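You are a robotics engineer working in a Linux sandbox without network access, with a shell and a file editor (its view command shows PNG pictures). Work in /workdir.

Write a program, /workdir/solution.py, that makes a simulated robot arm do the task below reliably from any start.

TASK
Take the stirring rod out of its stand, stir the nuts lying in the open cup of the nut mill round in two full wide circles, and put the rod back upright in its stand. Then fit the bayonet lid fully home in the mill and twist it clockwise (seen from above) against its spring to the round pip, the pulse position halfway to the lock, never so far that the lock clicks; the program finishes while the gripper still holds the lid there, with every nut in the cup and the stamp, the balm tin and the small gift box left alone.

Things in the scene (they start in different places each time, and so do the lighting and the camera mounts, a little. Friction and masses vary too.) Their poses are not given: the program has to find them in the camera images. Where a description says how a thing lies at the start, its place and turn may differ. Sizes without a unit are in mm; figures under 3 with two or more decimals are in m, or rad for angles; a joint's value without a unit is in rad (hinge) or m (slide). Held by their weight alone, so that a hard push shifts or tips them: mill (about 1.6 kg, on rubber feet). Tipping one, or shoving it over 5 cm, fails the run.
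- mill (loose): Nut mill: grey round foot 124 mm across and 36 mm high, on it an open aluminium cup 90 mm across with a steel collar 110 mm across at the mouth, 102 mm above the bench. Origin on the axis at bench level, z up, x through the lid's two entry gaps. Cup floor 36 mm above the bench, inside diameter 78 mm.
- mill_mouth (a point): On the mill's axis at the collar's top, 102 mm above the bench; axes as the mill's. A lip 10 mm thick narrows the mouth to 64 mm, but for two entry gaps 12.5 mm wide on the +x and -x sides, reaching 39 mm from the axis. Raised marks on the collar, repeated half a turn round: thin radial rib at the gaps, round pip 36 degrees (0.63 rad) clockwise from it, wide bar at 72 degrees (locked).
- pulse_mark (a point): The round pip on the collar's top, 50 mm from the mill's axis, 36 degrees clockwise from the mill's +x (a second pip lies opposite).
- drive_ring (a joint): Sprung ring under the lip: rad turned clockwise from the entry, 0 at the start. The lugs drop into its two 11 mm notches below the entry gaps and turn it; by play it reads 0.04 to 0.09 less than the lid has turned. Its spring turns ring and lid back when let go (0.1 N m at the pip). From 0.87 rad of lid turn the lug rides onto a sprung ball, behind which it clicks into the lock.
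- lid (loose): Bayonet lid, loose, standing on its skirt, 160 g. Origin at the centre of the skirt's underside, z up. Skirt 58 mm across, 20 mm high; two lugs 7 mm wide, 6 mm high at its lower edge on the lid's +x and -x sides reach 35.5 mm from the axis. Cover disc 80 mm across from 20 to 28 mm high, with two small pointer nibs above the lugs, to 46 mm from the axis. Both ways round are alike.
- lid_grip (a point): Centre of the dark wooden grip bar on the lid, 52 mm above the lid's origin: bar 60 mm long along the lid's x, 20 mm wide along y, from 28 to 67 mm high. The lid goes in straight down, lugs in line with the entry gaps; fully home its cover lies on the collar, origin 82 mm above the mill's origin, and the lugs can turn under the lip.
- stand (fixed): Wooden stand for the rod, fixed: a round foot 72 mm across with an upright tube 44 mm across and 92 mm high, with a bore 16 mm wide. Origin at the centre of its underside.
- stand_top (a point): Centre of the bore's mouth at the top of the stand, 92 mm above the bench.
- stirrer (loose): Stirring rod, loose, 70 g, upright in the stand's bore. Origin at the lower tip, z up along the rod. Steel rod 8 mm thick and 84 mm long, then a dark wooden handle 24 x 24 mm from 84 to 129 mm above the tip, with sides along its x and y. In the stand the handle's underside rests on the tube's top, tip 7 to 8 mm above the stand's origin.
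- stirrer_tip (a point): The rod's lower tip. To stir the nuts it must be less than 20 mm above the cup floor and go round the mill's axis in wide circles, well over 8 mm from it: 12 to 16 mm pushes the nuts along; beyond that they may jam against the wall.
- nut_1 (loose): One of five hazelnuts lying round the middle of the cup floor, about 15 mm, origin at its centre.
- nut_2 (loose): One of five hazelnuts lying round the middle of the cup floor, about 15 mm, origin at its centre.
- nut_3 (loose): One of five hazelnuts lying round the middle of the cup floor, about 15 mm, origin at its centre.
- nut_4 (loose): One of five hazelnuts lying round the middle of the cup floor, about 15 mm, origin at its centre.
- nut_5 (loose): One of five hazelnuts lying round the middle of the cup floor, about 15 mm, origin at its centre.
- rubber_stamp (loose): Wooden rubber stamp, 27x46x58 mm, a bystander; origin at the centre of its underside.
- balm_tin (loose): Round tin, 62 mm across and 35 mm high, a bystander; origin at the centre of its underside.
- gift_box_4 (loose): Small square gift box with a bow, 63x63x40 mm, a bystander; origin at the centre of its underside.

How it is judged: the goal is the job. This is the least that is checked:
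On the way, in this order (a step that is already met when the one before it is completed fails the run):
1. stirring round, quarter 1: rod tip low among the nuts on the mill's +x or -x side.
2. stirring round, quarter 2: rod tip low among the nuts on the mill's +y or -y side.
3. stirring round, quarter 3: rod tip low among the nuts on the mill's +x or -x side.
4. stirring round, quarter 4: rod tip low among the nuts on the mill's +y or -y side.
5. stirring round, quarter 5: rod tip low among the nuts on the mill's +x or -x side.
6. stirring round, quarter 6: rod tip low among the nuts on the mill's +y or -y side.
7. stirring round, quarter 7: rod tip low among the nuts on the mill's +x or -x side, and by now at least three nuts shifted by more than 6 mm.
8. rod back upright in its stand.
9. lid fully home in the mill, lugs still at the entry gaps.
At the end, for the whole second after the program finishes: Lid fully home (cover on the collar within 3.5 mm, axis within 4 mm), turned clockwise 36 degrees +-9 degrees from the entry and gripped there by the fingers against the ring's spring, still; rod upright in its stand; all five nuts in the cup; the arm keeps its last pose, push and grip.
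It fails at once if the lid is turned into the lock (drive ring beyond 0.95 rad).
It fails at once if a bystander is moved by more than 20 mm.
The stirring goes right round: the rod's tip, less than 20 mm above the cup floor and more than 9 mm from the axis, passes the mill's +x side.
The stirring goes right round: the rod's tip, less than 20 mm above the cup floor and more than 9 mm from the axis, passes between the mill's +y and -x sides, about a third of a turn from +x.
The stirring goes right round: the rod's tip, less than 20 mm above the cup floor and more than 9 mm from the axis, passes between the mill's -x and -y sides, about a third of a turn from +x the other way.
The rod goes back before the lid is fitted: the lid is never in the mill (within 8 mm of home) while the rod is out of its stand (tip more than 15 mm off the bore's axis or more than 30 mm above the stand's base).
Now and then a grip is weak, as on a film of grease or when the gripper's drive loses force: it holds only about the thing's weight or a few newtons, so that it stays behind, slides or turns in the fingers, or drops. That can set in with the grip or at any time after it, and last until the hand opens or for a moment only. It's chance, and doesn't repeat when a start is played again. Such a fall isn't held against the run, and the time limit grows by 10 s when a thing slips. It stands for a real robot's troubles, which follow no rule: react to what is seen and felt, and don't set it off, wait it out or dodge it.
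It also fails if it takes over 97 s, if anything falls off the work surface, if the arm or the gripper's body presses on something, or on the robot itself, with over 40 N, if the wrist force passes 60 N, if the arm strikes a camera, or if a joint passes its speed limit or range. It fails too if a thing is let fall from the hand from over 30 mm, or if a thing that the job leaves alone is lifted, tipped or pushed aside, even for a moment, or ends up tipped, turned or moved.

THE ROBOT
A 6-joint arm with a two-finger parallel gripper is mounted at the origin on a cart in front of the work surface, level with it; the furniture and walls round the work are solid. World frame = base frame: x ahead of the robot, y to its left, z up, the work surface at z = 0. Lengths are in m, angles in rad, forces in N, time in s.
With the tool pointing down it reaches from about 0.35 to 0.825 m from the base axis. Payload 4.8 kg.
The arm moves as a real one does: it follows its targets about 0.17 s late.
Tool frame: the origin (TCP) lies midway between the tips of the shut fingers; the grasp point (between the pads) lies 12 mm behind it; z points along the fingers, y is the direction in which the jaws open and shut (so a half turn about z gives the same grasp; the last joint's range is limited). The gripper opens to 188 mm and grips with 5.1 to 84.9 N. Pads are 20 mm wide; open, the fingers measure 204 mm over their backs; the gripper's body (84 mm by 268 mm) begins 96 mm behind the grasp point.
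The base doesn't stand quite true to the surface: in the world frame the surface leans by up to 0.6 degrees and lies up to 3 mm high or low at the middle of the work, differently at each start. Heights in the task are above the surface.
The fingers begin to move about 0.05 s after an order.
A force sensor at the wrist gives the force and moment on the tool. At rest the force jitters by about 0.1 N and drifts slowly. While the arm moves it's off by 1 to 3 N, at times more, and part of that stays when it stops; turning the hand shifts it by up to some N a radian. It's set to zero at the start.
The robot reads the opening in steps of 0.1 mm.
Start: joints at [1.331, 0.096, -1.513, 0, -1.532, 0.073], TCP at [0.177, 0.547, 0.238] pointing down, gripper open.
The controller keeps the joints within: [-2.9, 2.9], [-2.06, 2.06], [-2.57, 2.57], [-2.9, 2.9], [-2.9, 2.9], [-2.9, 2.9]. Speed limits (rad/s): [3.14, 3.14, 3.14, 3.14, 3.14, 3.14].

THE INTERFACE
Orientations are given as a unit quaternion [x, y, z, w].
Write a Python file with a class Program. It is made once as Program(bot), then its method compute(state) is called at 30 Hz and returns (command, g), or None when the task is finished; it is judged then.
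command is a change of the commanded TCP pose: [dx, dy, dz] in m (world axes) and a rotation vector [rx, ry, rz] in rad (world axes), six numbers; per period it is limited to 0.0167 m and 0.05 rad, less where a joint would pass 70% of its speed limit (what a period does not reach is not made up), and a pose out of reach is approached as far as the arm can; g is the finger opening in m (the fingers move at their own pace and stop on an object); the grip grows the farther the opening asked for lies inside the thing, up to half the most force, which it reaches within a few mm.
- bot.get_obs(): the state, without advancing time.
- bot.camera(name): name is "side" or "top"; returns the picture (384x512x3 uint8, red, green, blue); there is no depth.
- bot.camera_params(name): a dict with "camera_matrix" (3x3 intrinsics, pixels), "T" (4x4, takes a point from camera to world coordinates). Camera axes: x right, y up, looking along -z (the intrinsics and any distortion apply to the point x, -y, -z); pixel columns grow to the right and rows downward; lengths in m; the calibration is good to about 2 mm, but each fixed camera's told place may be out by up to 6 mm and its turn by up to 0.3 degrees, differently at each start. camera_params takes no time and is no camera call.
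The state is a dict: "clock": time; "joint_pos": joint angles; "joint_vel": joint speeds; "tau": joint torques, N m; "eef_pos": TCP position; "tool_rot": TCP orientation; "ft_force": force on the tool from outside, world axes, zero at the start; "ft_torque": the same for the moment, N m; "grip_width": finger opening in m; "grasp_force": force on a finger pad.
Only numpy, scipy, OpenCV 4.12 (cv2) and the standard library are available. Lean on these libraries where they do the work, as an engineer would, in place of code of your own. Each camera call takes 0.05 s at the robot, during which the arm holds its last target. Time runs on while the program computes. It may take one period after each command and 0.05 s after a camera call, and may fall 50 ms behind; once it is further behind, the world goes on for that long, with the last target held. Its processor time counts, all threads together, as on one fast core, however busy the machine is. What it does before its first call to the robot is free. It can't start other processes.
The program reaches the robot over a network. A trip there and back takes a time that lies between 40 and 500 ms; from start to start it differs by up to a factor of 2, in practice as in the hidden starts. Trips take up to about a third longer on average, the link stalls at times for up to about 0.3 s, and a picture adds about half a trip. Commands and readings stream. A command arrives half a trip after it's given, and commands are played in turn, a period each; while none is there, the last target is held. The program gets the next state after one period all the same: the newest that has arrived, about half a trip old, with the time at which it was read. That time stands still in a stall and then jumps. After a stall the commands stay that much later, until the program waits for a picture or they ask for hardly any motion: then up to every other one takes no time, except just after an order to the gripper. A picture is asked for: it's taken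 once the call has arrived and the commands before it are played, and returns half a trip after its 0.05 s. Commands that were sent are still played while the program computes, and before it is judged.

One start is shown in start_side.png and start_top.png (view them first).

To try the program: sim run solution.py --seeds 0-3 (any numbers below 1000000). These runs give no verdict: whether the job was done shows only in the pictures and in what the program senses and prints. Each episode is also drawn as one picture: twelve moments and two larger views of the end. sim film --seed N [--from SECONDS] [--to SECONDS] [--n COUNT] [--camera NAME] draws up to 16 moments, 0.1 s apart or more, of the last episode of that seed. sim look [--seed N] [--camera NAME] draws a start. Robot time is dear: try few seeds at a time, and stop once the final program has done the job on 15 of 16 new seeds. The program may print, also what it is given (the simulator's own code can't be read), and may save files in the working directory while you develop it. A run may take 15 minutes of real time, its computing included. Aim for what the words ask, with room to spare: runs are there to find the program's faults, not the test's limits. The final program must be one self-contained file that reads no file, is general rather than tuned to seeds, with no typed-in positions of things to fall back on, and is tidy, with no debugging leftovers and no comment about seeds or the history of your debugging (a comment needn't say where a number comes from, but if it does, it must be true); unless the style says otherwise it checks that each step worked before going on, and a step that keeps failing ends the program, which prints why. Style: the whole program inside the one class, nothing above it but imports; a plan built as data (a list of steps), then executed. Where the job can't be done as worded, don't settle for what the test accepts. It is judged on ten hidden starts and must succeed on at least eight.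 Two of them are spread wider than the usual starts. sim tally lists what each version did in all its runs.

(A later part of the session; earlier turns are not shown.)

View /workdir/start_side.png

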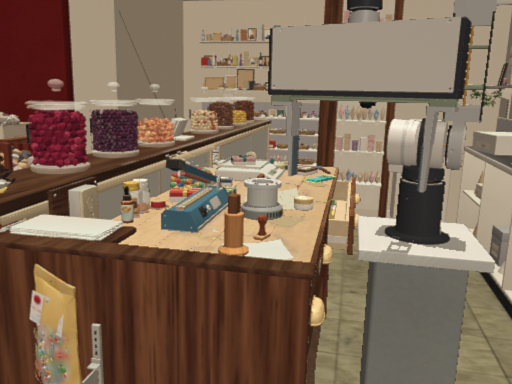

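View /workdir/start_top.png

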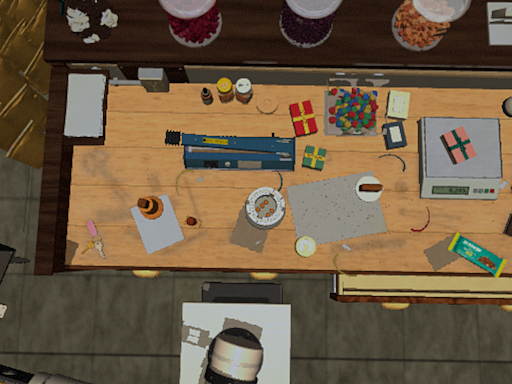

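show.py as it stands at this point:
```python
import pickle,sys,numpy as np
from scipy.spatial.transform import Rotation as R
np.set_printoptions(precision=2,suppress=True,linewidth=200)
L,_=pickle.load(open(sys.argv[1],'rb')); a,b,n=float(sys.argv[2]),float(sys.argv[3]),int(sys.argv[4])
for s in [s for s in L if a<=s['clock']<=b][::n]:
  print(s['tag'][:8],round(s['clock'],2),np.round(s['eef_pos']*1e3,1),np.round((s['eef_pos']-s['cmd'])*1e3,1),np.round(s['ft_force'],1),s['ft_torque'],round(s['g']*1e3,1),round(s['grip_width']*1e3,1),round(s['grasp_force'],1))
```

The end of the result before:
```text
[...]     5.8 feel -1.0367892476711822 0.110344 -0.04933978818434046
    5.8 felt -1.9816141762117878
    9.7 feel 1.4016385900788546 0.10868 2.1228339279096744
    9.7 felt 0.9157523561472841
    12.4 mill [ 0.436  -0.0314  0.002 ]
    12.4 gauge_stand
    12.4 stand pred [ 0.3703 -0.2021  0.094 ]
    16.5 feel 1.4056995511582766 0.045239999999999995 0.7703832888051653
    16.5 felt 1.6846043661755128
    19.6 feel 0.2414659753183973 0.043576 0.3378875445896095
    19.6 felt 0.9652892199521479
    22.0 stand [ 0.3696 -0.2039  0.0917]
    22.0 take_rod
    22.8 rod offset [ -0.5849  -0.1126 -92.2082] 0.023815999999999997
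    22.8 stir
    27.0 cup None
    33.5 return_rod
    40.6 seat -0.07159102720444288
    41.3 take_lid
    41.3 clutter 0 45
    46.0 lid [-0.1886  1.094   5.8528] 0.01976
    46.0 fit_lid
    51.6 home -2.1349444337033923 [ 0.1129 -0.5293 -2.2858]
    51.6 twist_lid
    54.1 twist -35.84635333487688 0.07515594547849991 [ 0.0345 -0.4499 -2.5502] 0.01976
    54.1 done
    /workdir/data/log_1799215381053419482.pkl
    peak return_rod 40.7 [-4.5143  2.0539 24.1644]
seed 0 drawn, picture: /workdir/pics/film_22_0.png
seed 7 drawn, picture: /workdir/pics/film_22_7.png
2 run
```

```bash
cd /workdir; sim run dev.py --seeds 1,2,4,5,8,9 2>&1 | grep -v -E "feel|survey|gauge_|pred|drawn"
```

```text
seed 1: stopped at 47.01 s: the force at the wrist passed 60 N (47.01 s, 0.23 s of it while the program computed)
  peaks (forces smoothed over 0.04 s; joint_speed as a share of its limit): {'wrist_N': 70.15, 'joint_speed': 0.59}
  printed:
    0.0 [0.4468 0.1451 0.0436] [0.4921 0.2798 0.6776] [ 0.5235 -0.2879  0.0018] 0.16759033203125
    4.5 felt 7.248973171397166
    8.1 felt -3.9891953148176174
    10.7 mill [0.4511 0.138  0.0009]
    14.9 felt -8.086810668446908
    18.1 felt -0.505787221946441
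    20.8 stand [ 0.5269 -0.2868  0.0921]
    20.8 take_rod
    21.5 rod offset [  0.0612   0.152  -91.3244] 0.023711999999999997
    21.5 stir
    26.4 cup None
    33.0 return_rod
    41.5 seat -0.08400693404858606
    42.2 take_lid
    42.2 clutter 76 0
seed 2: ran (57.53 s, 0.23 s of it while the program computed)
  peaks (forces smoothed over 0.04 s; joint_speed as a share of its limit): {'wrist_N': 18.14, 'joint_speed': 0.44}
  printed:
    0.0 [0.4697 0.0275 3.7176] [ 0.596  -0.2576  3.0928] [ 0.4395  0.3249 -0.0003] 1.1360420984524886
    5.8 felt -1.9452995539992746
    9.5 felt 5.194589890572809
    12.3 mill [0.4643 0.0263 0.0006]
    16.6 felt 1.3031876211817561
    20.1 felt -0.8927682096276923
    22.8 stand [0.4327 0.3226 0.0942]
    22.8 take_rod
    23.6 rod offset [ -0.1584  -0.3625 -91.7927] 0.023815999999999997
    23.6 stir
    28.4 cup None
    34.9 return_rod
    43.0 seat -0.05845628341284714
    43.8 take_lid
    43.8 clutter 76 79
    48.5 lid [-0.127  -0.5702  5.7793] 0.01976
    48.5 fit_lid
    54.0 home 0.44540288004636663 [ 0.0133 -0.6128  0.3548]
    54.0 twist_lid
    56.1 twist -35.46367911698864 0.19045673785437628 [-0.8771  1.0696 12.0183] 0.01976
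    56.1 done
    /workdir/data/log_1799215468050099577.pkl
    peak twist_lid 54.1917 [-4.0382 -0.9873 18.3132]
seed 4: ran (55.57 s, 0.23 s of it while the program computed)
  peaks (forces smoothed over 0.04 s; joint_speed as a share of its limit): {'wrist_N': 21.7, 'joint_speed': 0.55}
  printed:
    0.0 [0.4626 0.0026 2.6354] [0.4664 0.2716 2.1638] [ 0.4813 -0.2342  0.0127] 0.31855157964677644
    5.5 felt 5.251025614427252
    9.6 felt -1.5766722859709426
    12.1 mill [0.468  0.0014 0.0038]
    15.4 felt -7.78238735124992
    18.5 felt -1.252364958579777
    21.0 stand [ 0.4853 -0.2271  0.0957]
    21.0 take_rod
    21.8 rod offset [ -0.2862  -0.2033 -91.577 ] 0.023711999999999997
    21.8 stir
    26.4 cup None
    32.9 return_rod
    41.4 seat -0.07569668095998294
    42.3 take_lid
    42.3 clutter 0 20
    46.5 lid [-0.1794  0.1335  5.6944] 0.01976
    46.5 fit_lid
    52.0 home -0.2609982322040738 [ 0.1909 -0.4404 -0.2616]
    52.0 twist_lid
    54.2 twist -35.815416243548164 0.13972464359689135 [-0.9996 -0.4535 12.2471] 0.01976
    54.2 done
    /workdir/data/log_1799215467174287540.pkl
    peak return_rod 41.5917 [-3.5324  2.9074 22.3452]
seed 5: ran (60.63 s, 0.24 s of it while the program computed)
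  peaks (forces smoothed over 0.04 s; joint_speed as a share of its limit): {'wrist_N': 18.01, 'joint_speed': 0.58}
  printed:
    0.0 [ 0.4358 -0.0723  0.5149] [0.4914 0.2951 2.4965] [ 0.4837 -0.4149  0.0192] 0.17883391203703705
    6.1 felt 0.9123717299133749
    10.2 felt -1.2522244324769671
    13.3 mill [ 0.4374 -0.0725 -0.0005]
    17.8 felt 3.097903517846501
    20.9 felt -1.747022829513667
    23.8 stand [ 0.4876 -0.418   0.0885]
    23.8 take_rod
    24.7 rod offset [ -0.5375   0.1868 -91.625 ] 0.024856
    24.7 stir
    29.7 cup None
    36.3 return_rod
    44.5 seat -0.04188649028748215
    45.3 take_lid
    45.3 clutter 0 9
    50.4 lid [0.2341 0.1838 5.7229] 0.01976
    50.4 fit_lid
    57.1 home -0.47362429038087794 [ 0.0423  0.2777 -0.4929]
    57.1 twist_lid
    59.1 twist -35.67784584174971 0.15441499436812062 [-0.4598 -2.3472 11.7707] 0.01976
    59.1 done
    /workdir/data/log_1799215465723377523.pkl
    peak return_rod 44.6667 [-1.4439  2.7367 19.1811]
seed 8: ran (59.79 s, 0.25 s of it while the program computed)
  peaks (forces smoothed over 0.04 s; joint_speed as a share of its limit): {'wrist_N': 23.51, 'joint_speed': 0.54}
  printed:
    0.0 [ 0.427  -0.1083  0.2531] [ 0.4517 -0.2512  1.3232] [0.4144 0.2405 0.0155] 1.5420075660150891
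    6.2 felt -2.1317088152940364
    8.9 felt -11.526918789238893
    11.5 mill [ 0.4376 -0.1034  0.0028]
    15.8 felt 2.905180028321852
    19.8 felt -10.612020117573728
    22.5 stand [0.4142 0.2427 0.092 ]
    22.5 take_rod
    23.3 rod offset [ -0.5339  -1.0348 -92.0064] 0.024024
    23.3 stir
    28.2 cup None
    34.7 return_rod
    43.5 seat -0.046850725142391636
    44.3 take_lid
    44.3 clutter 0 30
    48.8 lid [-1.1544  0.4508  5.6232] 0.019864
    48.8 fit_lid
    54.7 home 0.24724161449479753 [-0.0099 -0.7364  0.1938]
    54.7 twist_lid
    58.4 twist -35.376347909817916 0.19936968555157997 [-2.5572 -2.9248  9.2127] 0.01976
    58.4 done
    /workdir/data/log_1799215527637724127.pkl
    peak twist_lid 54.9333 [-8.9682  1.9676 22.0333]
seed 9: ran (58.08 s, 0.23 s of it while the program computed)
  peaks (forces smoothed over 0.04 s; joint_speed as a share of its limit): {'wrist_N': 21.83, 'joint_speed': 0.52}
  printed:
    0.0 [ 0.4452 -0.0143  0.3316] [ 0.5094 -0.2214  1.0631] [ 0.3727  0.3559 -0.0024] 1.076944426583219
    5.8 felt -0.4896155453967266
    9.1 felt 7.5648294079563865
    11.8 mill [ 0.4379 -0.0163  0.0003]
    16.4 felt -0.7946659520102206
    19.6 felt -0.9484348770451012
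    22.1 stand [0.3651 0.3547 0.091 ]
    22.1 take_rod
    23.1 rod offset [ -0.1061  -0.5409 -91.6384] 0.024232
    23.1 stir
    28.0 cup None
    34.5 return_rod
    42.5 seat 1.171441298765341
    43.2 take_lid
    43.2 clutter 4 248
    47.9 lid [ 0.3877 -0.0128  5.7217] 0.01976
    47.9 fit_lid
    53.0 home 0.39258778076553535 [ 0.3782 -0.1708  0.3726]
    53.0 twist_lid
    56.7 twist -35.42081940373849 0.1818585716434723 [ 0.0642 -0.6447 10.431 ] 0.01976
    56.7 done
    /workdir/data/log_1799215536495180493.pkl
    WEAK 27.0833 27.2167 5 5.506587848067284
    peak return_rod 42.65 [-2.7877 -1.5873 22.5293]
6 run
```

```bash
cd /workdir; f=data/log_1799215527637724127.pkl; python3 show.py $f 7.5 10 2; echo; python3 show.py $f 14 21 4; echo;  python3 show.py data/log_1799215467174287540.pkl 14.2 16 2; echo; python3 show.py data/log_1799215536495180493.pkl 26.8 27.6 1; sim film --seed 1 --from 45.5 --to 47 --n 6
```

```bash
cd /workdir; ls pics | grep film
```

```text
gauge_mi 7.51 [ 426.  -107.    91.6] [-0.5 -0.5 -0.4] [0.6 1.5 0. ] [-0.04  0.01 -0.01] 134.0 134.0 0.0
gauge_mi 7.58 [ 426.  -107.    91.5] [-0.6 -0.5 -0.5] [ 0.1  1.4 -0.9] [-0.03  0.   -0.  ] 134.0 134.0 0.0
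gauge_mi 7.65 [ 425.9 -107.    91.5] [-0.6 -0.6 -0.5] [-0.1  2.  -1.7] [-0.05  0.02 -0.01] 134.0 134.0 0.0
gauge_mi 7.71 [ 425.8 -107.    91.4] [-0.6 -0.7 -0.6] [-0.5  2.  -1.7] [-0.05  0.02 -0.  ] 134.0 134.0 0.0
gauge_mi 7.78 [ 425.8 -107.    91.3] [-0.7 -0.7 -0.7] [ 0.7  2.  -0.9] [-0.04  0.01 -0.01] 134.0 134.0 0.0
gauge_mi 7.84 [ 425.7 -106.9   91.3] [-0.7 -0.7 -0.7] [-0.4  1.8 -1.1] [-0.05  0.01 -0.01] 134.0 134.0 0.0
gauge_mi 7.92 [ 425.7 -106.9   91.2] [-0.8 -0.7 -0.8] [ 0.4  0.5 -1.8] [-0.05  0.01 -0.01] 134.0 134.0 0.0
gauge_mi 7.98 [ 425.6 -106.9   91.2] [-0.9 -0.7 -0.8] [ 0.6  1.4 -0.9] [-0.04  0.02 -0.01] 134.0 134.0 0.0
gauge_mi 8.05 [ 425.6 -106.9   91.2] [-0.9 -0.7 -0.8] [ 0.5  1.2 -1.5] [-0.04  0.01 -0.02] 134.0 134.0 0.0
gauge_mi 8.11 [ 425.6 -106.9   91.1] [-0.9 -0.7 -0.9] [-0.2  1.4 -1.1] [-0.03 -0.   -0.02] 134.0 134.0 0.0
gauge_mi 8.18 [ 425.5 -106.9   91.1] [-0.9 -0.7 -0.9] [-0.1  0.6 -1.5] [-0.05  0.   -0.02] 134.0 134.0 0.0
gauge_mi 8.24 [ 425.6 -106.9   91.1] [-0.9 -0.7 -0.9] [ 0.4  1.  -1.5] [-0.06  0.01  0.01] 134.0 134.0 0.0
gauge_mi 8.31 [ 425.5 -106.9   91.1] [-0.9 -0.7 -0.9] [ 0.5  1.1 -1.6] [-0.05  0.01 -0.  ] 134.0 134.0 0.0
gauge_mi 8.38 [ 425.6 -106.8   91.1] [-0.9 -0.5 -0.9] [ 0.4  1.1 -1.7] [-0.04  0.   -0.01] 134.0 134.0 0.0
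gauge_mi 8.45 [ 425.6 -106.5   91.1] [-0.8 -0.3 -0.9] [ 0.3  1.2 -1.6] [-0.04  0.01 -0.  ] 133.5 134.0 0.0
gauge_mi 8.51 [ 425.7 -106.3   91.2] [-0.8 -0.1 -0.8] [ 0.4  1.2 -1.9] [-0.06  0.01 -0.  ] 132.5 134.0 0.0
gauge_mi 8.57 [ 425.9 -106.2   91.6] [-0.5  0.1 -0.4] [ 0.4  0.9 -1.5] [-0.04 -0.01  0.01] 131.5 134.0 0.0
gauge_mi 8.64 [ 426.  -106.    91.8] [-0.5  0.2 -0.2] [ 0.2  1.1 -1.4] [-0.04  0.01 -0.01] 130.5 133.7 0.0
gauge_mi 8.71 [ 426.3 -106.    92. ] [-0.2  0.3  0. ] [ 0.6  1.1 -1.6] [-0.04  0.01  0.  ] 129.5 133.0 0.0
gauge_mi 8.78 [ 426.4 -105.9   92.2] [-0.1  0.3  0.2] [ 0.3  1.3 -1.5] [-0.04  0.01  0.  ] 128.5 132.1 0.0
gauge_mi 8.82 [ 426.4 -105.9   92.2] [-0.1  0.3  0.2] [ 0.3  1.2 -1.4] [-0.05  0.02  0.01] 127.5 131.4 0.0
gauge_mi 8.92 [ 426.4 -105.9   92.3] [-1.   0.1 -1.4] [ 0.5  1.4 -1.4] [-0.04  0.02  0.01] 134.0 130.0 0.0
gauge_mi 8.97 [ 426.4 -105.9   92.3] [-3.4 -0.5 -5.7] [ 0.5  1.2 -1.5] [-0.04  0.01  0.  ] 134.0 129.1 0.0
gauge_mi 9.03 [ 426.5 -105.9   92.4] [ -6.3  -1.3 -11. ] [ 0.5  1.2 -1.6] [-0.04  0.02  0.  ] 134.0 128.3 0.0
gauge_mi 9.11 [ 426.5 -105.8   92.4] [ -9.1  -1.9 -16. ] [ 0.5  1.1 -1.4] [-0.05  0.02 -0.  ] 134.0 131.9 0.0
gauge_mi 9.18 [ 426.5 -105.5   92.4] [-10.8  -2.1 -19.1] [ 0.5  0.9 -2.4] [-0.07 -0.02  0.  ] 134.0 133.5 0.0
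gauge_mi 9.25 [ 426.1 -104.8   95. ] [-11.5  -1.5 -17. ] [-0.6  2.1 -3. ] [-0.07  0.04  0.  ] 134.0 133.8 0.0
gauge_mi 9.32 [ 428.2 -104.2  100.5] [ -9.5  -0.8 -11.5] [ 0.6  1.2 -0.6] [-0.05  0.04  0.01] 134.0 134.0 0.0
gauge_mi 9.38 [ 432.4 -103.8  105.8] [-5.2 -0.5 -6.2] [ 1.2  1.4 -0.3] [-0.05  0.   -0.  ] 134.0 134.0 0.0
gauge_mi 9.45 [ 435.9 -103.6  109.5] [-1.8 -0.2 -2.5] [-0.2  1.3 -1.6] [-0.04 -0.    0.02] 68.0 134.0 0.0
gauge_mi 9.52 [ 438.5 -103.5  111.4] [ 0.9 -0.2 -0.6] [-0.2  1.9 -1.4] [-0.04 -0.01  0.  ] 68.0 134.0 0.0
gauge_mi 9.55 [ 439.  -103.4  111.8] [ 1.3 -0.1 -0.2] [ 0.1  1.8 -1.3] [-0.05 -0.02  0.01] 68.0 134.0 0.0
gauge_mi 9.65 [ 438.3 -103.4  112.2] [ 0.7 -0.   0.2] [ 0.   1.3 -1.7] [-0.06  0.02 -0.  ] 68.0 131.2 0.0
gauge_mi 9.72 [ 438.1 -103.3  112.3] [0.5 0.  0.3] [ 0.1  1.3 -1.4] [-0.05  0.02 -0.01] 68.0 119.1 0.0
gauge_mi 9.78 [ 438.  -103.3  112.3] [0.3 0.  0.3] [ 0.3  1.3 -1.6] [-0.05  0.02  0.  ] 68.0 105.9 0.0
gauge_mi 9.85 [ 437.8 -103.3  112.3] [0.2 0.  0.3] [ 0.3  1.3 -1.6] [-0.04  0.02  0.  ] 68.0 88.0 0.0
gauge_mi 9.92 [ 437.8 -103.3  112.4] [0.1 0.1 0.4] [ 0.4  1.4 -1.7] [-0.05  0.02  0.  ] 68.0 73.9 0.0
gauge_mi 9.98 [ 437.7 -103.3  112.4] [0.1 0.1 0.4] [ 0.3  1.2 -1.7] [-0.05  0.01  0.  ] 68.0 69.5 0.0

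gauge_st 14.02 [425.8 246.1 207.8] [ 0.9  0.9 59.4] [-0.1  1.4  1.1] [-0.04  0.01 -0.01] 60.0 60.0 0.0
gauge_st 14.15 [426.9 247.  189.4] [ 2.   1.7 70.7] [-1.4  0.1 -1.6] [-0.04  0.02 -0.01] 60.0 60.0 0.0
gauge_st 14.28 [426.6 246.8 164.2] [ 1.7  1.5 68.3] [-0.3  1.  -1.4] [-0.03  0.02 -0.01] 60.0 60.0 0.0
gauge_st 14.42 [426.5 246.7 133.2] [ 1.6  1.5 46.4] [ 0.   1.1 -2.4] [-0.03  0.01 -0.02] 60.0 60.0 0.0
gauge_st 14.55 [426.3 246.5 108. ] [ 1.4  1.3 21.2] [-0.7  1.8 -2. ] [-0.03  0.01 -0.01] 60.0 60.0 0.0
gauge_st 14.68 [425.6 246.1  93.2] [0.7 0.8 6.4] [-0.7  0.5 -2.7] [-0.04  0.02 -0.01] 60.0 60.0 0.0
gauge_st 14.75 [425.5 246.   90.4] [0.6 0.7 3.6] [ 0.   0.7 -2.4] [-0.03  0.01 -0.02] 60.0 60.0 0.0
gauge_st 14.94 [425.3 245.8  88.1] [0.4 0.6 1.3] [-0.1  0.8 -1.7] [-0.04  0.01 -0.02] 59.0 60.0 0.0
gauge_st 15.07 [425.1 245.7  87.7] [0.2 0.5 0.9] [-0.1  0.8 -1.7] [-0.05 -0.   -0.01] 57.0 60.0 0.0
gauge_st 15.22 [424.9 245.6  87.4] [0.  0.3 0.7] [-0.3  0.9 -1.6] [-0.03  0.01 -0.02] 55.0 58.3 0.0
gauge_st 15.35 [424.8 245.5  87.3] [-0.1  0.3  0.6] [-0.2  0.9 -1.4] [-0.03  0.01 -0.02] 53.0 56.4 0.0
gauge_st 15.47 [424.8 245.5  87.3] [-0.1  0.3  0.5] [-0.2  0.8 -1.4] [-0.03  0.01 -0.  ] 51.0 54.6 0.0
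gauge_st 15.62 [424.8 245.5  87.3] [-0.1  0.3  0.5] [-0.2  0.8 -1.4] [-0.03 -0.   -0.02] 49.0 52.3 0.0
gauge_st 15.75 [424.8 245.5  87.2] [-0.1  0.3  0.5] [-0.2  0.9 -1.5] [-0.03  0.01 -0.  ] 47.0 50.3 0.0
gauge_st 15.88 [424.7 244.9  87.2] [-0.2 -0.3  0.5] [ 0.5 -0.1 -1.4] [-0.22 -0.08  0.01] 56.0 48.4 0.5
gauge_st 16.01 [424.7 243.9  87.2] [-0.2 -1.2  0.5] [ 0.2  0.2 -1.9] [-0.16 -0.04 -0.01] 56.0 46.6 0.2
gauge_st 16.14 [424.6 244.1  87.2] [-0.3 -0.8  0.4] [-0.2  0.8 -1.9] [-0.04 -0.01 -0.01] 56.0 55.0 0.0
gauge_st 16.27 [424.8 244.4  87.2] [-0.  -0.3  0.4] [-0.2  1.  -1.3] [-0.03  0.   -0.01] 56.0 56.0 0.0
gauge_st 16.42 [424.9 244.4  87.2] [ 0.  -0.   0.4] [-0.7  0.9 -2.1] [-0.03 -0.01 -0.  ] 56.0 56.0 0.0
gauge_st 16.54 [424.9 244.4  87.2] [0.  0.3 0.4] [-0.3  1.  -1.6] [-0.02 -0.   -0.02] 56.0 56.0 0.0
gauge_st 16.68 [424.5 244.1  86.8] [-0.3  0.4 -0. ] [-0.3  0.4 -1.1] [-0.02  0.   -0.01] 56.0 56.0 0.0
gauge_st 16.82 [424.3 244.   86.5] [-0.5  0.6 -0.2] [-0.   0.6 -0.8] [-0.01  0.02 -0.01] 56.0 56.0 0.0
gauge_st 16.93 [424.1 243.9  86.3] [-0.7  0.8 -0.5] [ 0.3  1.9 -0.4] [-0.03  0.02 -0.  ] 56.0 56.0 0.0
gauge_st 17.08 [424.7 245.3  86.1] [-0.2  2.5 -0.6] [ 0.3  3.3 -0.2] [ 0.59 -0.04 -0.14] 56.0 56.1 1.0
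gauge_st 17.2 [423.9 247.   86.1] [-0.9  4.4 -0.6] [-2.4  5.1 -0.3] [ 0.9   0.39 -0.09] 56.0 56.1 1.4
gauge_st 17.35 [423.2 247.6  85.7] [-1.7  5.2 -1. ] [-3.2  7.2  0.1] [ 1.64  1.   -0.18] 56.0 56.1 3.2
gauge_st 17.48 [422.5 248.2  85.5] [-2.4  5.9 -1.3] [-5.   7.1  0.1] [ 1.94  1.29 -0.26] 56.0 56.1 3.8
gauge_st 17.6 [421.8 249.3  85.4] [-3.   6.9 -1.4] [-6.3 11.  -0.1] [ 2.53  1.46 -0.33] 56.0 56.1 4.5
gauge_st 17.73 [420.5 244.   84.9] [-4.3  1.7 -1.9] [-0.3  0.5 -0.8] [ 0.3   0.59 -0.02] 56.0 56.1 1.9
gauge_st 17.88 [420.5 244.2  84.9] [-4.3  1.9 -1.8] [-3.5  3.4 -1.3] [ 0.75  0.87 -0.1 ] 56.0 56.1 2.0
gauge_st 18.02 [420.6 244.3  84.9] [-4.2  1.9 -1.8] [-4.6  4.5 -1.6] [ 1.05  1.17 -0.15] 56.0 56.1 2.5
gauge_st 18.13 [420.6 244.3  85. ] [-4.2  2.  -1.8] [-4.7  4.7 -1.8] [ 1.09  1.19 -0.13] 56.0 56.1 2.6
gauge_st 18.28 [420.6 244.3  85. ] [-4.2  2.  -1.8] [-4.6  4.7 -1.8] [ 1.1   1.18 -0.14] 56.0 56.1 2.6
gauge_st 18.41 [420.6 244.3  85. ] [-4.2  2.  -1.8] [-4.6  4.8 -1.9] [ 1.1   1.19 -0.15] 56.0 56.1 2.6
gauge_st 18.53 [420.6 244.3  85. ] [-4.2  2.  -1.8] [-4.7  4.8 -1.9] [ 1.1   1.18 -0.14] 56.0 56.1 2.6
gauge_st 18.67 [420.6 244.3  85. ] [-4.2  2.  -1.8] [-4.6  4.8 -1.7] [ 1.09  1.18 -0.14] 56.0 56.1 2.6
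gauge_st 18.8 [420.6 244.3  84.9] [-4.2  2.  -1.8] [-4.6  4.8 -1.7] [ 1.11  1.18 -0.15] 56.0 56.1 2.6
gauge_st 18.95 [420.6 244.3  85. ] [-4.2  2.  -1.8] [-4.6  4.7 -1.8] [ 1.09  1.17 -0.15] 56.0 56.1 2.6
gauge_st 19.07 [420.6 244.3  85. ] [-4.2  2.  -1.8] [-4.6  4.8 -1.7] [ 1.1   1.18 -0.15] 56.0 56.1 2.6
gauge_st 19.22 [420.6 244.3  85. ] [-4.2  2.  -1.8] [-4.5  4.8 -1.8] [ 1.11  1.18 -0.14] 56.0 56.1 2.6
gauge_st 19.35 [420.6 244.3  85. ] [-4.2  2.  -1.8] [-4.7  4.7 -1.8] [ 1.1   1.17 -0.13] 56.0 56.1 2.6
gauge_st 19.48 [420.6 244.3  85. ] [-4.2  2.  -1.8] [-4.6  4.8 -1.8] [ 1.1   1.18 -0.14] 56.0 56.1 2.6
gauge_st 19.62 [420.6 244.3  85. ] [-4.2  2.  -1.8] [-4.6  4.8 -1.7] [ 1.1   1.19 -0.13] 54.5 56.1 2.6
gauge_st 19.74 [420.5 244.3  84.9] [-4.3  2.  -1.8] [-5.4  4.9 -1.3] [ 1.11  1.33 -0.15] 52.5 55.8 2.9
gauge_st 19.88 [419.8 244.4  84.8] [-1.3  1.9 -7.9] [-10.7   4.8   1.5] [ 1.1   2.67 -0.14] 56.0 54.1 5.5
gauge_st 20.02 [420.2 244.3  85. ] [  4.9   1.6 -17. ] [-4.9  5.6 -3.1] [ 1.25  1.21 -0.15] 56.0 55.3 2.7
gauge_st 20.14 [420.4 242.   88.2] [  6.2  -0.7 -15.6] [-2.2  1.1 -4.1] [ 0.14  0.46 -0.02] 56.0 56.0 1.1
gauge_st 20.28 [419.9 241.   98.7] [ 5.7 -1.7 -5.1] [ 0.4 -0.3 -0.6] [-0.03 -0.01  0.  ] 56.0 56.0 0.0
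gauge_st 20.42 [416.4 241.4 103.4] [ 2.2 -1.3 -0.4] [-0.3 -0.  -1.3] [-0.02  0.05  0.01] 32.0 56.0 0.0
gauge_st 20.52 [415.3 241.6 104.2] [ 1.1 -1.   0.4] [-0.2 -0.1 -1.7] [-0.02  0.04 -0.  ] 32.0 52.1 0.0
gauge_st 20.52 [415.3 241.6 104.2] [ 1.1 -1.   0.4] [-0.2 -0.1 -1.7] [-0.02  0.04 -0.  ] 32.0 52.1 0.0
gauge_st 20.82 [414.5 242.2 104.2] [ 0.3 -0.5  1.7] [ 0.1  0.  -1.7] [-0.    0.03  0.01] 32.0 32.0 0.0
gauge_st 20.94 [414.4 242.3 104.3] [ 0.3 -0.4  5. ] [ 0.2  0.2 -1.6] [-0.01  0.02 -0.01] 32.0 32.0 0.0

gauge_st 14.2 [ 484.  -232.6  212.6] [-2.5  2.2 48.4] [ 0.1 -0.5  0.8] [-0.06 -0.    0.02] 60.0 60.0 0.0
gauge_st 14.28 [ 485.  -235.   210.2] [-1.6 -0.1 61. ] [-0.3  0.3 -0.8] [0.03 0.02 0.  ] 60.0 60.0 0.0
gauge_st 14.33 [ 486.6 -236.1  207. ] [ 0.1 -1.2 72.9] [-0.7 -0.3  2. ] [-0.05 -0.01 -0.  ] 60.0 60.0 0.0
gauge_st 14.41 [ 488.1 -236.5  196.6] [ 1.5 -1.6 76.7] [ 1.2 -0.6  1.2] [ 0.02 -0.04 -0.  ] 60.0 60.0 0.0
gauge_st 14.47 [ 487.8 -236.4  184. ] [ 1.2 -1.5 76.7] [-0.  -1.   2.3] [ 0.03  0.   -0.01] 60.0 60.0 0.0
gauge_st 14.54 [ 487.6 -236.3  170.5] [ 1.1 -1.5 73.1] [-0.6 -0.1  1.3] [-0.03  0.02  0.  ] 60.0 60.0 0.0
gauge_st 14.61 [ 487.7 -236.4  156.2] [ 1.1 -1.5 65.4] [ 0.2 -0.3  0.6] [0.01 0.01 0.  ] 60.0 60.0 0.0
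gauge_st 14.68 [ 487.6 -236.3  141.6] [ 1.1 -1.4 53.3] [-0.2  1.3 -0.4] [ 0.  0. -0.] 60.0 60.0 0.0
gauge_st 14.74 [ 487.5 -236.3  127.7] [ 1.  -1.4 39.3] [-0.3 -0.2 -0.8] [-0.  0.  0.] 60.0 60.0 0.0
gauge_st 14.81 [ 487.4 -236.2  115.1] [ 0.8 -1.4 26.8] [-0.2 -1.  -0.2] [-0.01  0.   -0.01] 60.0 60.0 0.0
gauge_st 14.88 [ 487.2 -236.1  104.8] [ 0.6 -1.2 16.4] [ 1.2  0.5 -1.7] [-0.01 -0.02 -0.01] 60.0 60.0 0.0
gauge_st 14.94 [ 486.8 -236.    97.3] [ 0.2 -1.1  8.9] [-0.2  0.5 -1.6] [ 0.01 -0.02  0.  ] 60.0 60.0 0.0
gauge_st 15.0 [ 486.6 -235.9   93.5] [ 0.  -1.   5.1] [-0.   0.1 -0.7] [ 0.    0.   -0.01] 60.0 60.0 0.0
gauge_st 15.07 [ 486.6 -235.9   91.3] [ 0.1 -1.1  2.9] [-0.1  0.1 -0.5] [ 0.  0. -0.] 60.0 60.0 0.0
gauge_st 15.13 [ 486.6 -235.9   90.4] [ 0.1 -1.1  2. ] [ 0.5  0.3 -0.3] [-0.01 -0.    0.01] 60.0 60.0 0.0
gauge_st 15.2 [ 486.5 -235.9   89.9] [-0.  -1.   1.5] [0.3 0.  0. ] [-0.   -0.02  0.  ] 59.5 60.0 0.0
gauge_st 15.28 [ 486.5 -235.6   89.5] [-0.  -0.8  1.1] [ 0.3 -0.   0.1] [ 0.02 -0.01  0.  ] 58.5 60.0 0.0
gauge_st 15.34 [ 486.6 -235.3   89.3] [ 0.  -0.5  0.9] [0.5 0.1 0. ] [ 0. -0.  0.] 57.5 60.0 0.0
gauge_st 15.4 [ 486.6 -235.1   89.1] [ 0.  -0.2  0.8] [0.2 0.1 0.1] [-0.01  0.01 -0.01] 56.5 59.5 0.0
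gauge_st 15.46 [ 486.6 -234.9   89. ] [ 0.1 -0.   0.7] [-0.1  0.4  0.3] [-0.   -0.01 -0.  ] 56.0 58.8 0.0
gauge_st 15.54 [ 486.6 -234.9   89. ] [ 0.1 -0.1  0.6] [0.1 0.  0.1] [-0.01  0.    0.  ] 56.0 57.6 0.0
gauge_st 15.6 [ 486.5 -234.8   88.9] [ 0.1 -0.2  0.6] [0.2 0.4 0.3] [-0.   -0.01 -0.  ] 56.0 56.7 0.0
gauge_st 15.67 [ 486.5 -234.8   88.9] [ 0.2 -0.4  0.5] [0.3 0.2 0.1] [-0.   -0.01  0.01] 56.0 56.2 0.0
gauge_st 15.74 [ 486.5 -234.7   88.8] [ 0.2 -0.6  0.5] [ 0.   0.1 -0.2] [ 0.   -0.01  0.  ] 56.0 56.1 0.0
gauge_st 15.81 [ 486.5 -234.6   88.7] [ 0.2 -0.7  0.4] [-0.3  0.5  0.3] [-0.    0.01 -0.01] 56.0 56.1 0.0
gauge_st 15.87 [ 486.4 -234.5   88.6] [ 0.3 -1.   0.3] [ 0.6 -0.2  0.4] [-0.01  0.01 -0.  ] 56.0 56.0 0.0
gauge_st 15.93 [ 486.3 -234.3   88.4] [ 0.3 -1.1  0.1] [ 0.5  0.5 -0.1] [ 0.02 -0.01  0.01] 56.0 56.0 0.0
gauge_st 15.98 [ 486.2 -234.1   88.3] [ 0.3 -1.3 -0.1] [-0.3 -0.  -0.5] [ 0.    0.   -0.01] 56.0 56.0 0.0
gauge_st 15.98 [ 486.2 -234.1   88.3] [ 0.4 -1.7 -0.1] [-0.3 -0.  -0.5] [ 0.    0.   -0.01] 56.0 56.0 0.0

stir 26.82 [437.9 -16.  171.7] [-0.  -0.2  8. ] [-0.  -0.8 -0.7] [ 0.   -0.01  0.01] 16.0 24.2 41.2
stir 26.84 [437.9 -16.  170.9] [-0.  -0.2  8. ] [-0.2  0.  -0.7] [-0.01  0.    0.  ] 16.0 24.2 41.2
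stir 26.88 [437.9 -15.9 169.7] [-0.1 -0.2  7.9] [ 0.2  0.2 -0.5] [0.   0.01 0.01] 16.0 24.2 41.2
stir 26.92 [437.8 -16.  168.7] [-0.1 -0.2  8. ] [-0.3 -0.3 -0.4] [-0.01 -0.    0.  ] 16.0 24.2 41.2
stir 26.95 [437.9 -16.  167.8] [-0.1 -0.2  8. ] [-0.1 -0.3 -0.5] [ 0.    0.01 -0.  ] 16.0 24.2 41.2
stir 26.98 [437.9 -16.  167.2] [-0.1 -0.2  8. ] [-0.5 -0.  -0.4] [-0.    0.01 -0.  ] 16.0 24.2 41.2
stir 27.02 [437.9 -16.  166.1] [-0.1 -0.2  8. ] [-0.5 -0.3 -0.6] [0.   0.   0.01] 16.0 24.2 41.2
stir 27.04 [437.9 -16.  165.5] [-0.1 -0.2  8. ] [-0.2 -0.3 -0.6] [-0.01  0.   -0.  ] 16.0 24.2 41.2
stir 27.08 [437.9 -16.  164.4] [-0.1 -0.3  8. ] [ 0.3 -0.8 -0.7] [-0.    0.    0.01] 16.0 23.9 17.9
stir 27.12 [437.9 -16.  163.4] [-0.1 -0.3  8. ] [ 0.  -0.9 -0.7] [-0.    0.01  0.  ] 16.0 23.9 7.5
stir 27.15 [437.9 -16.  162.5] [-0.1 -0.3  8. ] [-0.4 -0.7 -0.8] [-0.01 -0.01  0.01] 16.0 23.9 5.9
stir 27.18 [437.9 -16.  161.8] [-0.1 -0.3  8. ] [-0.3 -0.7 -1. ] [-0.02  0.   -0.  ] 16.0 24.0 5.6
stir 27.22 [437.9 -16.  160.7] [-0.1 -0.3  8. ] [-0.6  0.  -0.9] [-0.    0.01 -0.  ] 16.0 24.0 5.5
stir 27.25 [437.9 -16.  159.9] [-0.1 -0.3  8. ] [-0.6 -0.1 -0.9] [-0.01  0.01  0.01] 16.0 23.8 42.5
stir 27.28 [437.9 -16.  159. ] [-0.1 -0.3  8. ] [-0.3 -0.4 -0.7] [ 0.  0. -0.] 16.0 23.8 42.4
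stir 27.31 [437.9 -15.9 158.3] [-0.1 -0.3  8. ] [-0.4  0.  -0.5] [-0.    0.01  0.01] 16.0 23.8 42.5
stir 27.35 [437.9 -15.9 157.2] [-0.1 -0.3  8. ] [-0.3 -0.3 -0.9] [-0.01 -0.   -0.  ] 16.0 23.8 42.5
stir 27.37 [437.9 -16.  156.7] [-0.1 -0.3  8. ] [-0.1 -0.7 -0.5] [-0.01 -0.   -0.01] 16.0 23.8 42.5
stir 27.42 [437.9 -16.  155.4] [-0.1 -0.3  7.9] [ 0.1 -0.6 -0.9] [-0. -0.  0.] 16.0 23.8 42.4
stir 27.45 [437.9 -16.  154.5] [-0.1 -0.3  8. ] [ 0.3 -0.3 -1.2] [-0.    0.01  0.  ] 16.0 23.8 42.5
stir 27.48 [437.9 -15.9 153.5] [-0.1 -0.3  8. ] [-0.  -0.3 -0.5] [ 0. -0. -0.] 16.0 23.8 42.4
stir 27.51 [437.9 -16.  152.9] [-0.1 -0.3  8. ] [-0.2 -0.1 -0.5] [ 0.01 -0.   -0.01] 16.0 23.8 42.4
stir 27.54 [437.9 -15.9 152. ] [-0.1 -0.3  8. ] [-0.1 -0.5 -0.9] [-0.01  0.    0.  ] 16.0 23.8 42.4
stir 27.58 [438.  -15.8 151. ] [-0.1 -0.2  8. ] [-0.1 -0.4 -0.6] [-0.01  0.01  0.01] 16.0 23.8 42.4
picture: /workdir/pics/part_0_1.png
```

```text
film_17_0.png
film_18_3.png
film_19_3.png
film_20_3.png
film_22_0.png
film_22_7.png
film_28_1.png
film_28_2.png
film_28_4.png
film_28_5.png
film_28_8.png
film_28_9.png
```

View /workdir/pics/part_0_1.png

```bash
cd /workdir; f=data/log_1799215527637724127.pkl; python3 show.py $f 10.5 12 4; echo; python3 show.py $f 27.5 35 6; echo; python3 show.py $f 52 59 4
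```

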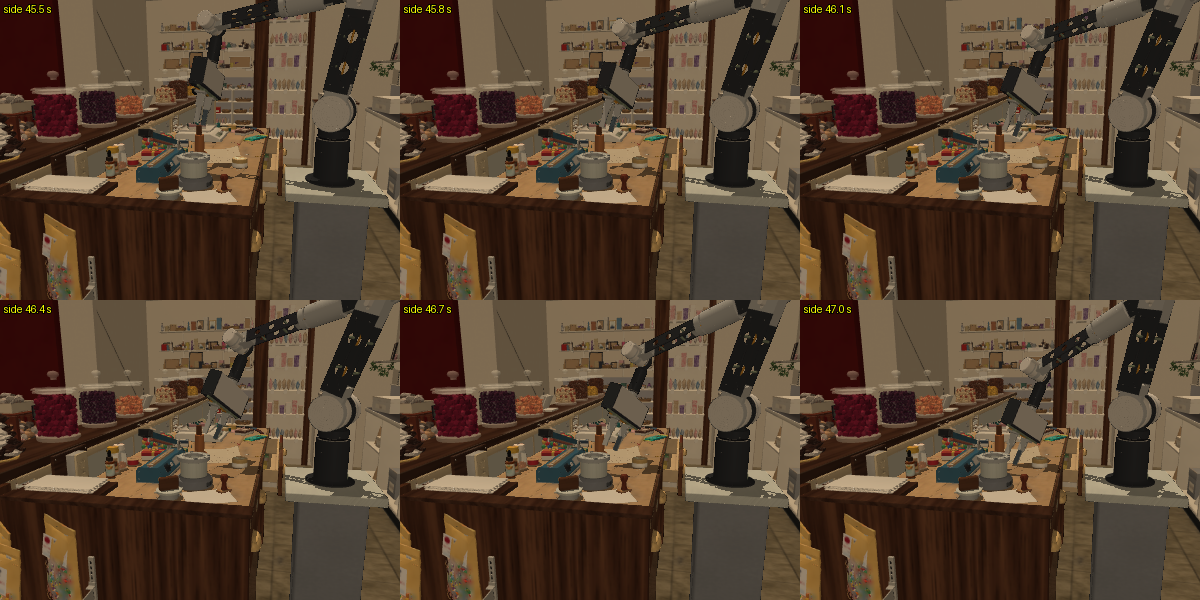

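```text
gauge_mi 10.52 [ 439.2 -103.5  110.8] [ 1.7 -0.2  5. ] [ 0.5  1.2 -1.2] [-0.05 -0.01  0.  ] 68.0 68.0 0.0
gauge_mi 10.64 [ 438.6 -103.4  108.8] [ 1.3 -0.1  5. ] [ 0.5  1.3 -1.1] [-0.05  0.02 -0.  ] 68.0 68.0 0.0
gauge_mi 10.78 [ 438.  -103.3  107. ] [0.8 0.  5. ] [ 0.8  1.2 -1.6] [-0.04  0.   -0.  ] 68.0 68.0 0.0
gauge_mi 10.92 [ 437.5 -103.3  104.8] [0.3 0.1 5. ] [-0.1  1.2  0.4] [ 0.01 -0.09  0.  ] 68.0 68.0 1.6
gauge_mi 11.02 [ 437.6 -103.4  104.6] [  0.4  -0.  -10. ] [-0.1  1.5  5.2] [ 0.05 -0.06  0.  ] 68.0 68.0 3.3
gauge_mi 11.02 [ 437.6 -103.4  104.6] [  0.4  -0.  -10. ] [-0.1  1.5  5.2] [ 0.05 -0.06  0.  ] 68.0 68.0 3.3
gauge_mi 11.32 [ 437.7 -103.6  104.1] [  0.5  -0.3 -10.5] [-1.   1.9 13.7] [ 0.27 -0.2   0.03] 68.0 68.0 7.6
gauge_mi 11.45 [ 437.6 -103.5  104.7] [ 0.4 -0.2 -9.9] [0.  1.3 2.2] [-0.04 -0.07  0.01] 68.0 68.0 2.0
gauge_st 11.58 [ 433.  -102.8  108. ] [-4.2  0.5 -9. ] [ 0.7  1.5 -1.1] [-0.04  0.04 -0.  ] 60.0 68.0 0.0
gauge_st 11.71 [ 433.9 -103.   111.4] [ -3.3   0.4 -22.1] [ 0.2  1.  -1.5] [-0.05  0.   -0.  ] 60.0 67.7 0.0
gauge_st 11.84 [ 435.4 -103.2  115.3] [ -1.8   0.2 -43.6] [ 0.3  1.3 -2.1] [-0.05 -0.01  0.01] 60.0 60.5 0.0
gauge_st 11.98 [ 436.2 -103.3  129.8] [ -1.    0.1 -55.4] [ 1.5  1.9 -2. ] [-0.03  0.01  0.  ] 60.0 60.0 0.0

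stir 27.53 [ 438.2 -101.9  158.8] [0.  0.6 8. ] [ 0.3  0.3 -2.2] [-0.02  0.03 -0.  ] 16.0 24.0 41.5
stir 27.74 [ 438.2 -101.9  154. ] [0.1 0.7 8. ] [-0.1  0.1 -2. ] [-0.03  0.02  0.  ] 16.0 24.0 41.5
stir 27.95 [ 438.2 -101.9  148.6] [0.1 0.8 8. ] [-0.2  0.2 -2.1] [-0.03  0.03 -0.  ] 16.0 24.0 41.5
stir 28.14 [ 438.2 -102.1  144. ] [0.1 0.7 5.3] [-0.4  0.1 -2.2] [-0.01  0.03  0.01] 16.0 24.0 41.5
stir 28.33 [ 438.1 -102.1  140. ] [-3.3 -1.3  2.2] [-0.  -0.  -2.6] [-0.02  0.02 -0.01] 16.0 24.0 41.5
stir 28.54 [ 438.6 -102.2  137.7] [-3.9 -6.4 -0. ] [ 0.3  0.3 -2.7] [-0.03  0.02 -0.01] 16.0 24.0 41.5
stir 28.75 [439.5 -99.6 135.8] [ 0.8 -9.4 -1.9] [-0.1 -0.8 -2.5] [-0.03  0.01 -0.01] 16.0 24.0 41.5
stir 28.93 [441.2 -94.5 136.4] [10.1 -5.4 -1.3] [ 0.9 -0.2 -2.9] [-0.01  0.   -0.  ] 16.0 24.0 41.5
stir 29.15 [437.4 -89.4 138.8] [12.1  5.3  1. ] [-0.1  0.1 -1.9] [ 0.01  0.03 -0.01] 16.0 24.0 41.5
stir 29.34 [429.8 -89.  138.5] [ 6.7 13.3  0.8] [ 0.6  0.7 -2.5] [ 0.01  0.02 -0.01] 16.0 24.0 41.5
stir 29.54 [425.2 -94.9 138.4] [-0.1 15.1  0.6] [-0.   0.4 -2.6] [-0.02  0.04  0.01] 16.0 24.0 41.5
stir 29.75 [ 422.7 -104.8  138.3] [-8.3 10.8  0.5] [ 0.1  0.1 -1.5] [-0.02  0.02  0.  ] 16.0 24.0 41.5
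stir 29.94 [ 422.8 -111.5  137.6] [-16.1   5.8  -0.1] [-1.2  0.1 -2. ] [-0.03  0.09 -0.  ] 16.0 24.0 41.5
stir 30.14 [ 432.4 -116.2  138. ] [-14.   -1.3   0.3] [ 0.6  0.2 -1.6] [-0.04  0.03 -0.  ] 16.0 24.0 41.5
stir 30.34 [ 440.9 -117.6  138.1] [-10.8  -8.8   0.4] [-0.3 -0.4 -1.8] [-0.07  0.03  0.  ] 16.0 24.0 41.5
stir 30.54 [ 447.6 -115.4  138.2] [ -5.5 -14.4   0.4] [ 0.3 -0.2 -2.6] [-0.06  0.   -0.01] 16.0 24.0 41.5
stir 30.74 [ 451.7 -107.7  138.2] [  1.4 -14.2   0.4] [ 0.5 -0.1 -2.7] [-0.03 -0.    0.01] 16.0 24.0 41.5
stir 30.94 [453.8 -98.6 138.4] [  9.7 -10.1   0.7] [ 0.7  0.2 -2.2] [-0.01 -0.    0.  ] 16.0 24.0 41.5
stir 31.14 [450.6 -91.7 138.6] [14.5 -4.2  0.8] [ 0.5  0.3 -2.3] [ 0.02  0.   -0.01] 16.0 24.0 41.5
stir 31.35 [441.5 -87.9 138.5] [12.7  2.7  0.7] [ 0.3 -0.2 -2.5] [ 0.01  0.02 -0.  ] 16.0 24.0 41.5
stir 31.55 [433.5 -87.2 138.4] [9.3 9.8 0.6] [ 1.1 -0.2 -2.1] [-0.01  0.02  0.  ] 16.0 24.0 41.5
stir 31.75 [427.3 -90.5 138.3] [ 3.9 14.5  0.6] [ 0.5  0.5 -1.9] [0.   0.03 0.  ] 16.0 24.0 41.5
stir 31.94 [423.8 -98.7 138.3] [-3.1 13.5  0.5] [ 0.1  0.3 -2.4] [-0.    0.02  0.  ] 16.0 24.0 41.5
stir 32.13 [ 421.6 -106.8  137.5] [-12.    9.8  -0.3] [-0.3 -0.2 -3.2] [-0.02  0.04 -0.  ] 16.0 24.0 41.5
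stir 32.33 [ 427.1 -113.6  137.9] [-14.4   3.4   0.1] [ 0.8 -0.  -2. ] [-0.04  0.03  0.  ] 16.0 24.0 41.5
stir 32.55 [ 436.3 -116.8  138.1] [-12.2  -3.7   0.3] [-0.   0.2 -2.5] [ 0.01  0.   -0.01] 16.0 24.0 41.5
stir 32.75 [ 443.8 -117.5  138.1] [ -8.8 -11.2   0.4] [ 0.1 -1.3 -1.9] [-0.05  0.02  0.  ] 16.0 24.0 41.5
stir 32.95 [ 449.6 -113.2  138.2] [ -3.1 -14.8   0.4] [ 0.2 -1.  -2.5] [-0.05  0.02 -0.01] 16.0 24.0 41.5
stir 33.14 [ 452.6 -104.3  138.2] [  4.  -12.8   0.4] [ 0.4  0.1 -1.9] [-0.01 -0.01 -0.  ] 16.0 24.0 41.5
stir 33.35 [454.1 -95.7 138.9] [12.6 -8.   1.1] [ 0.3  0.2 -1.9] [-0.01 -0.01  0.  ] 16.0 24.0 41.5
stir 33.53 [448.  -90.  138.5] [14.5 -1.9  0.8] [ 0.3 -0.1 -2. ] [-0.01  0.02  0.  ] 16.0 24.0 41.5
stir 33.73 [439.7 -87.7 138.4] [12.8  4.8  0.7] [ 0.1 -0.8 -2.1] [-0.03  0.02  0.  ] 16.0 24.0 41.5
stir 33.94 [431.4 -87.6 138.4] [ 8.  12.   0.6] [ 0.4  0.1 -2.4] [ 0.02  0.03 -0.01] 16.0 24.0 41.5
stir 34.15 [425.8 -93.5 138.3] [ 1.6 14.1  0.6] [-0.  -0.4 -1.8] [0.   0.03 0.01] 16.0 24.0 41.5
stir 34.33 [ 423.3 -101.8  138.3] [-4.6  6.7  0.5] [ 0.6  0.  -2.2] [-0.03  0.01 -0.02] 16.0 24.0 41.5
stir 34.54 [ 422.  -108.9  137.4] [-13.6  -5.1  -0.3] [-0.2  0.3 -2.1] [-0.04  0.05 -0.01] 16.0 24.0 41.5
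return_r 34.73 [ 428.4 -109.2  138. ] [-9.7 -6.9 -2.2] [-0.2 -0.2 -1.8] [-0.07  0.02 -0.01] 16.0 24.0 41.5
return_r 34.95 [ 436.5 -104.2  138.3] [ -1.7  -1.9 -30.8] [ 0.5 -0.3 -3.1] [ 0.01 -0.01  0.  ] 16.0 24.0 41.5

fit_lid 52.02 [ 437.6 -103.3  167.4] [0.1 0.6 7. ] [-0.1  0.8 -3.4] [-0.03 -0.01 -0.01] 12.0 19.9 42.2
fit_lid 52.15 [ 437.5 -103.7  164.5] [-0.   0.2  7. ] [ 0.   0.5 -3.1] [-0.04 -0.   -0.01] 12.0 19.9 42.2
fit_lid 52.28 [ 437.4 -104.   161.7] [-0.1 -0.1  7. ] [-0.2  0.4 -3.3] [-0.02 -0.01 -0.01] 12.0 19.9 42.2
fit_lid 52.42 [ 437.4 -104.   159. ] [-0.1 -0.3  7. ] [-0.2  1.1 -3.5] [-0.04  0.01 -0.01] 12.0 19.9 42.2
fit_lid 52.54 [ 437.4 -104.   156.2] [-0.2 -0.4  7. ] [ 0.1  0.6 -3. ] [-0.01  0.01 -0.01] 12.0 19.9 42.2
fit_lid 52.68 [ 437.5 -104.   153.3] [-0.2 -0.5  7. ] [ 0.2  0.8 -3.2] [-0.04  0.01  0.  ] 12.0 19.9 42.2
fit_lid 52.82 [ 437.5 -104.   150.5] [-0.2 -0.6  7. ] [-0.1  0.9 -2.9] [-0.02 -0.   -0.01] 12.0 19.9 42.2
fit_lid 52.95 [ 437.5 -104.   147.6] [-0.2 -0.7  7. ] [ 0.4  0.4 -3.5] [-0.03 -0.   -0.01] 12.0 19.9 42.2
fit_lid 52.98 [ 437.5 -104.   146.9] [-0.3 -0.8  7. ] [ 0.4  0.1 -3.5] [-0.02  0.   -0.  ] 12.0 19.9 42.2
fit_lid 53.21 [ 437.4 -104.   142.6] [-0.4 -0.9  6.3] [ 0.2  0.3 -4.1] [-0.02 -0.   -0.01] 12.0 19.9 42.2
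fit_lid 53.33 [ 437.5 -104.   141.6] [-0.2 -1.   7. ] [ 0.3  0.7 -3.6] [-0.03 -0.02 -0.  ] 12.0 19.9 42.2
fit_lid 53.48 [ 437.6 -104.   139.6] [-0.2 -1.1  7. ] [ 0.3  0.6 -3.2] [-0.03 -0.02 -0.  ] 12.0 19.9 42.2
fit_lid 53.62 [ 437.4 -103.4  136.4] [-0.4 -0.6  7. ] [-0.6  1.  -3.6] [-0.04  0.03  0.  ] 12.0 19.9 42.2
fit_lid 53.75 [ 437.4 -103.1  134.6] [-0.5 -0.2  7. ] [-0.3 -0.1 -3.2] [-0.06  0.12 -0.01] 12.0 19.9 42.2
fit_lid 53.88 [ 437.4 -102.8  132.2] [-0.5  0.1  7. ] [-0.9 -0.3 -3.5] [-0.1   0.21 -0.01] 12.0 19.9 42.2
fit_lid 54.0 [ 437.4 -102.7  129.8] [-0.6  0.3  7. ] [-1.3 -0.  -3.3] [-0.1   0.29 -0.01] 12.0 19.9 42.2
fit_lid 54.13 [ 437.4 -102.8  127.7] [-0.6  0.3  7. ] [-1.6 -0.2 -3.1] [-0.12  0.39 -0.01] 12.0 19.9 42.2
fit_lid 54.27 [ 437.5 -103.3  125.1] [-0.5 -0.1  7. ] [-0.7 -0.  -3.4] [-0.1   0.35 -0.01] 12.0 19.9 42.2
fit_lid 54.42 [ 437.6 -104.   122.8] [-0.4 -0.9  7. ] [-1.1  0.8 -3.4] [-0.07  0.3  -0.01] 12.0 19.9 42.2
fit_lid 54.55 [ 437.6 -104.1  120.4] [-0.4 -1.1  7. ] [-1.7  0.2 -3.7] [-0.08  0.36 -0.01] 12.0 19.9 42.2
fit_lid 54.68 [ 437.6 -104.   118.6] [-0.4 -1.1 -1. ] [-3.1  0.7  2.4] [0.1  0.68 0.  ] 12.0 19.9 42.1
twist_li 54.81 [ 437.7 -104.1  118.5] [ 0.1 -0.8 -1.1] [-6.6  1.4 14.1] [ 0.35  1.55 -0.01] 12.0 19.8 42.2
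twist_li 54.93 [ 437.8 -104.1  118.4] [ 0.1 -0.8 -1.2] [-9.  2. 22.] [ 0.51  2.13 -0.01] 12.0 19.8 42.2
twist_li 55.08 [ 437.7 -104.1  118.5] [ 0.1 -0.8 -1.1] [-5.5  1.2 17.2] [ 0.31  1.33 -0.  ] 12.0 19.8 42.2
twist_li 55.21 [ 437.7 -104.1  118.5] [ 0.  -0.8 -1.1] [-4.   0.8 14.1] [ 0.19  0.93 -0.  ] 12.0 19.9 42.2
twist_li 55.35 [ 437.7 -104.1  118.5] [ 0.  -0.8 -1.1] [-3.7  0.6 13.7] [0.16 0.84 0.06] 12.0 19.8 42.1
twist_li 55.48 [ 437.6 -104.1  118.5] [-0.  -0.7 -1.1] [-3.5  0.7 13.5] [0.17 0.83 0.12] 12.0 19.8 42.1
twist_li 55.62 [ 437.6 -104.4  118.5] [-0.  -1.  -1.1] [-2.5 -0.3 13. ] [0.03 0.66 0.13] 12.0 19.8 42.1
twist_li 55.74 [ 437.7 -104.9  118.5] [ 0.  -1.6 -1.1] [-1.4 -1.1 10.7] [-0.18  0.36  0.13] 12.0 19.8 42.1
twist_li 55.88 [ 437.6 -105.6  118.5] [-0.  -2.2 -1.1] [-1.7 -1.  10.1] [-0.19  0.26  0.15] 12.0 19.8 42.1
twist_li 56.01 [ 437.5 -106.1  118.6] [-0.1 -2.7 -1. ] [-1.5 -0.5  9.4] [-0.2   0.28  0.18] 12.0 19.8 42.1
twist_li 56.15 [ 437.4 -106.8  118.6] [-0.3 -3.4 -1. ] [-1.4 -1.8  9.3] [-0.25  0.34  0.17] 12.0 19.8 42.1
twist_li 56.27 [ 437.3 -106.8  118.7] [-0.3 -3.5 -1. ] [-1.8 -2.7  9.3] [-0.45  0.41  0.18] 12.0 19.8 42.1
twist_li 56.38 [ 437.3 -106.9  118.6] [-0.3 -3.5 -1. ] [-2.2 -2.5  9.6] [-0.46  0.46  0.19] 12.0 19.8 42.1
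twist_li 56.38 [ 437.3 -106.9  118.6] [-0.3 -3.5 -1. ] [-2.2 -2.5  9.6] [-0.46  0.46  0.19] 12.0 19.8 42.1
twist_li 56.68 [ 437.2 -107.1  118.7] [-0.4 -3.8 -0.9] [-2.5 -2.6  9.2] [-0.62  0.59  0.2 ] 12.0 19.8 42.1
twist_li 56.82 [ 437.2 -107.2  118.7] [-0.4 -3.8 -0.9] [-2.4 -2.8  9. ] [-0.65  0.59  0.21] 12.0 19.8 42.1
twist_li 56.94 [ 437.2 -107.2  118.7] [-0.4 -3.8 -0.9] [-2.5 -2.9  9.2] [-0.65  0.59  0.2 ] 12.0 19.8 42.1
twist_li 57.08 [ 437.2 -107.2  118.7] [-0.4 -3.8 -0.9] [-2.6 -2.9  9.2] [-0.63  0.59  0.2 ] 12.0 19.8 42.1
twist_li 57.2 [ 437.2 -107.2  118.7] [-0.4 -3.8 -0.9] [-2.5 -3.   9.3] [-0.65  0.6   0.21] 12.0 19.8 42.1
twist_li 57.34 [ 437.2 -107.2  118.7] [-0.4 -3.8 -0.9] [-2.5 -2.9  9.3] [-0.65  0.6   0.21] 12.0 19.8 42.1
twist_li 57.48 [ 437.2 -107.2  118.7] [-0.4 -3.8 -1. ] [-2.5 -2.9  9.2] [-0.65  0.61  0.21] 12.0 19.8 42.1
twist_li 57.6 [ 437.2 -107.2  118.7] [-0.4 -3.8 -0.9] [-2.5 -2.9  9.2] [-0.64  0.59  0.2 ] 12.0 19.8 42.1
twist_li 57.75 [ 437.2 -107.2  118.7] [-0.4 -3.8 -0.9] [-2.5 -2.8  9.2] [-0.65  0.6   0.21] 12.0 19.8 42.1
twist_li 57.88 [ 437.2 -107.2  118.7] [-0.4 -3.8 -0.9] [-2.5 -2.9  9.3] [-0.65  0.59  0.22] 12.0 19.8 42.1
twist_li 58.02 [ 437.2 -107.2  118.7] [-0.4 -3.8 -0.9] [-2.4 -2.9  9.2] [-0.64  0.6   0.21] 12.0 19.8 42.1
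twist_li 58.15 [ 437.2 -107.2  118.7] [-0.4 -3.8 -0.9] [-2.5 -3.   9.2] [-0.64  0.6   0.21] 12.0 19.8 42.1
twist_li 58.28 [ 437.2 -107.2  118.7] [-0.4 -3.8 -1. ] [-2.5 -3.   9.1] [-0.65  0.59  0.2 ] 12.0 19.8 42.1
```

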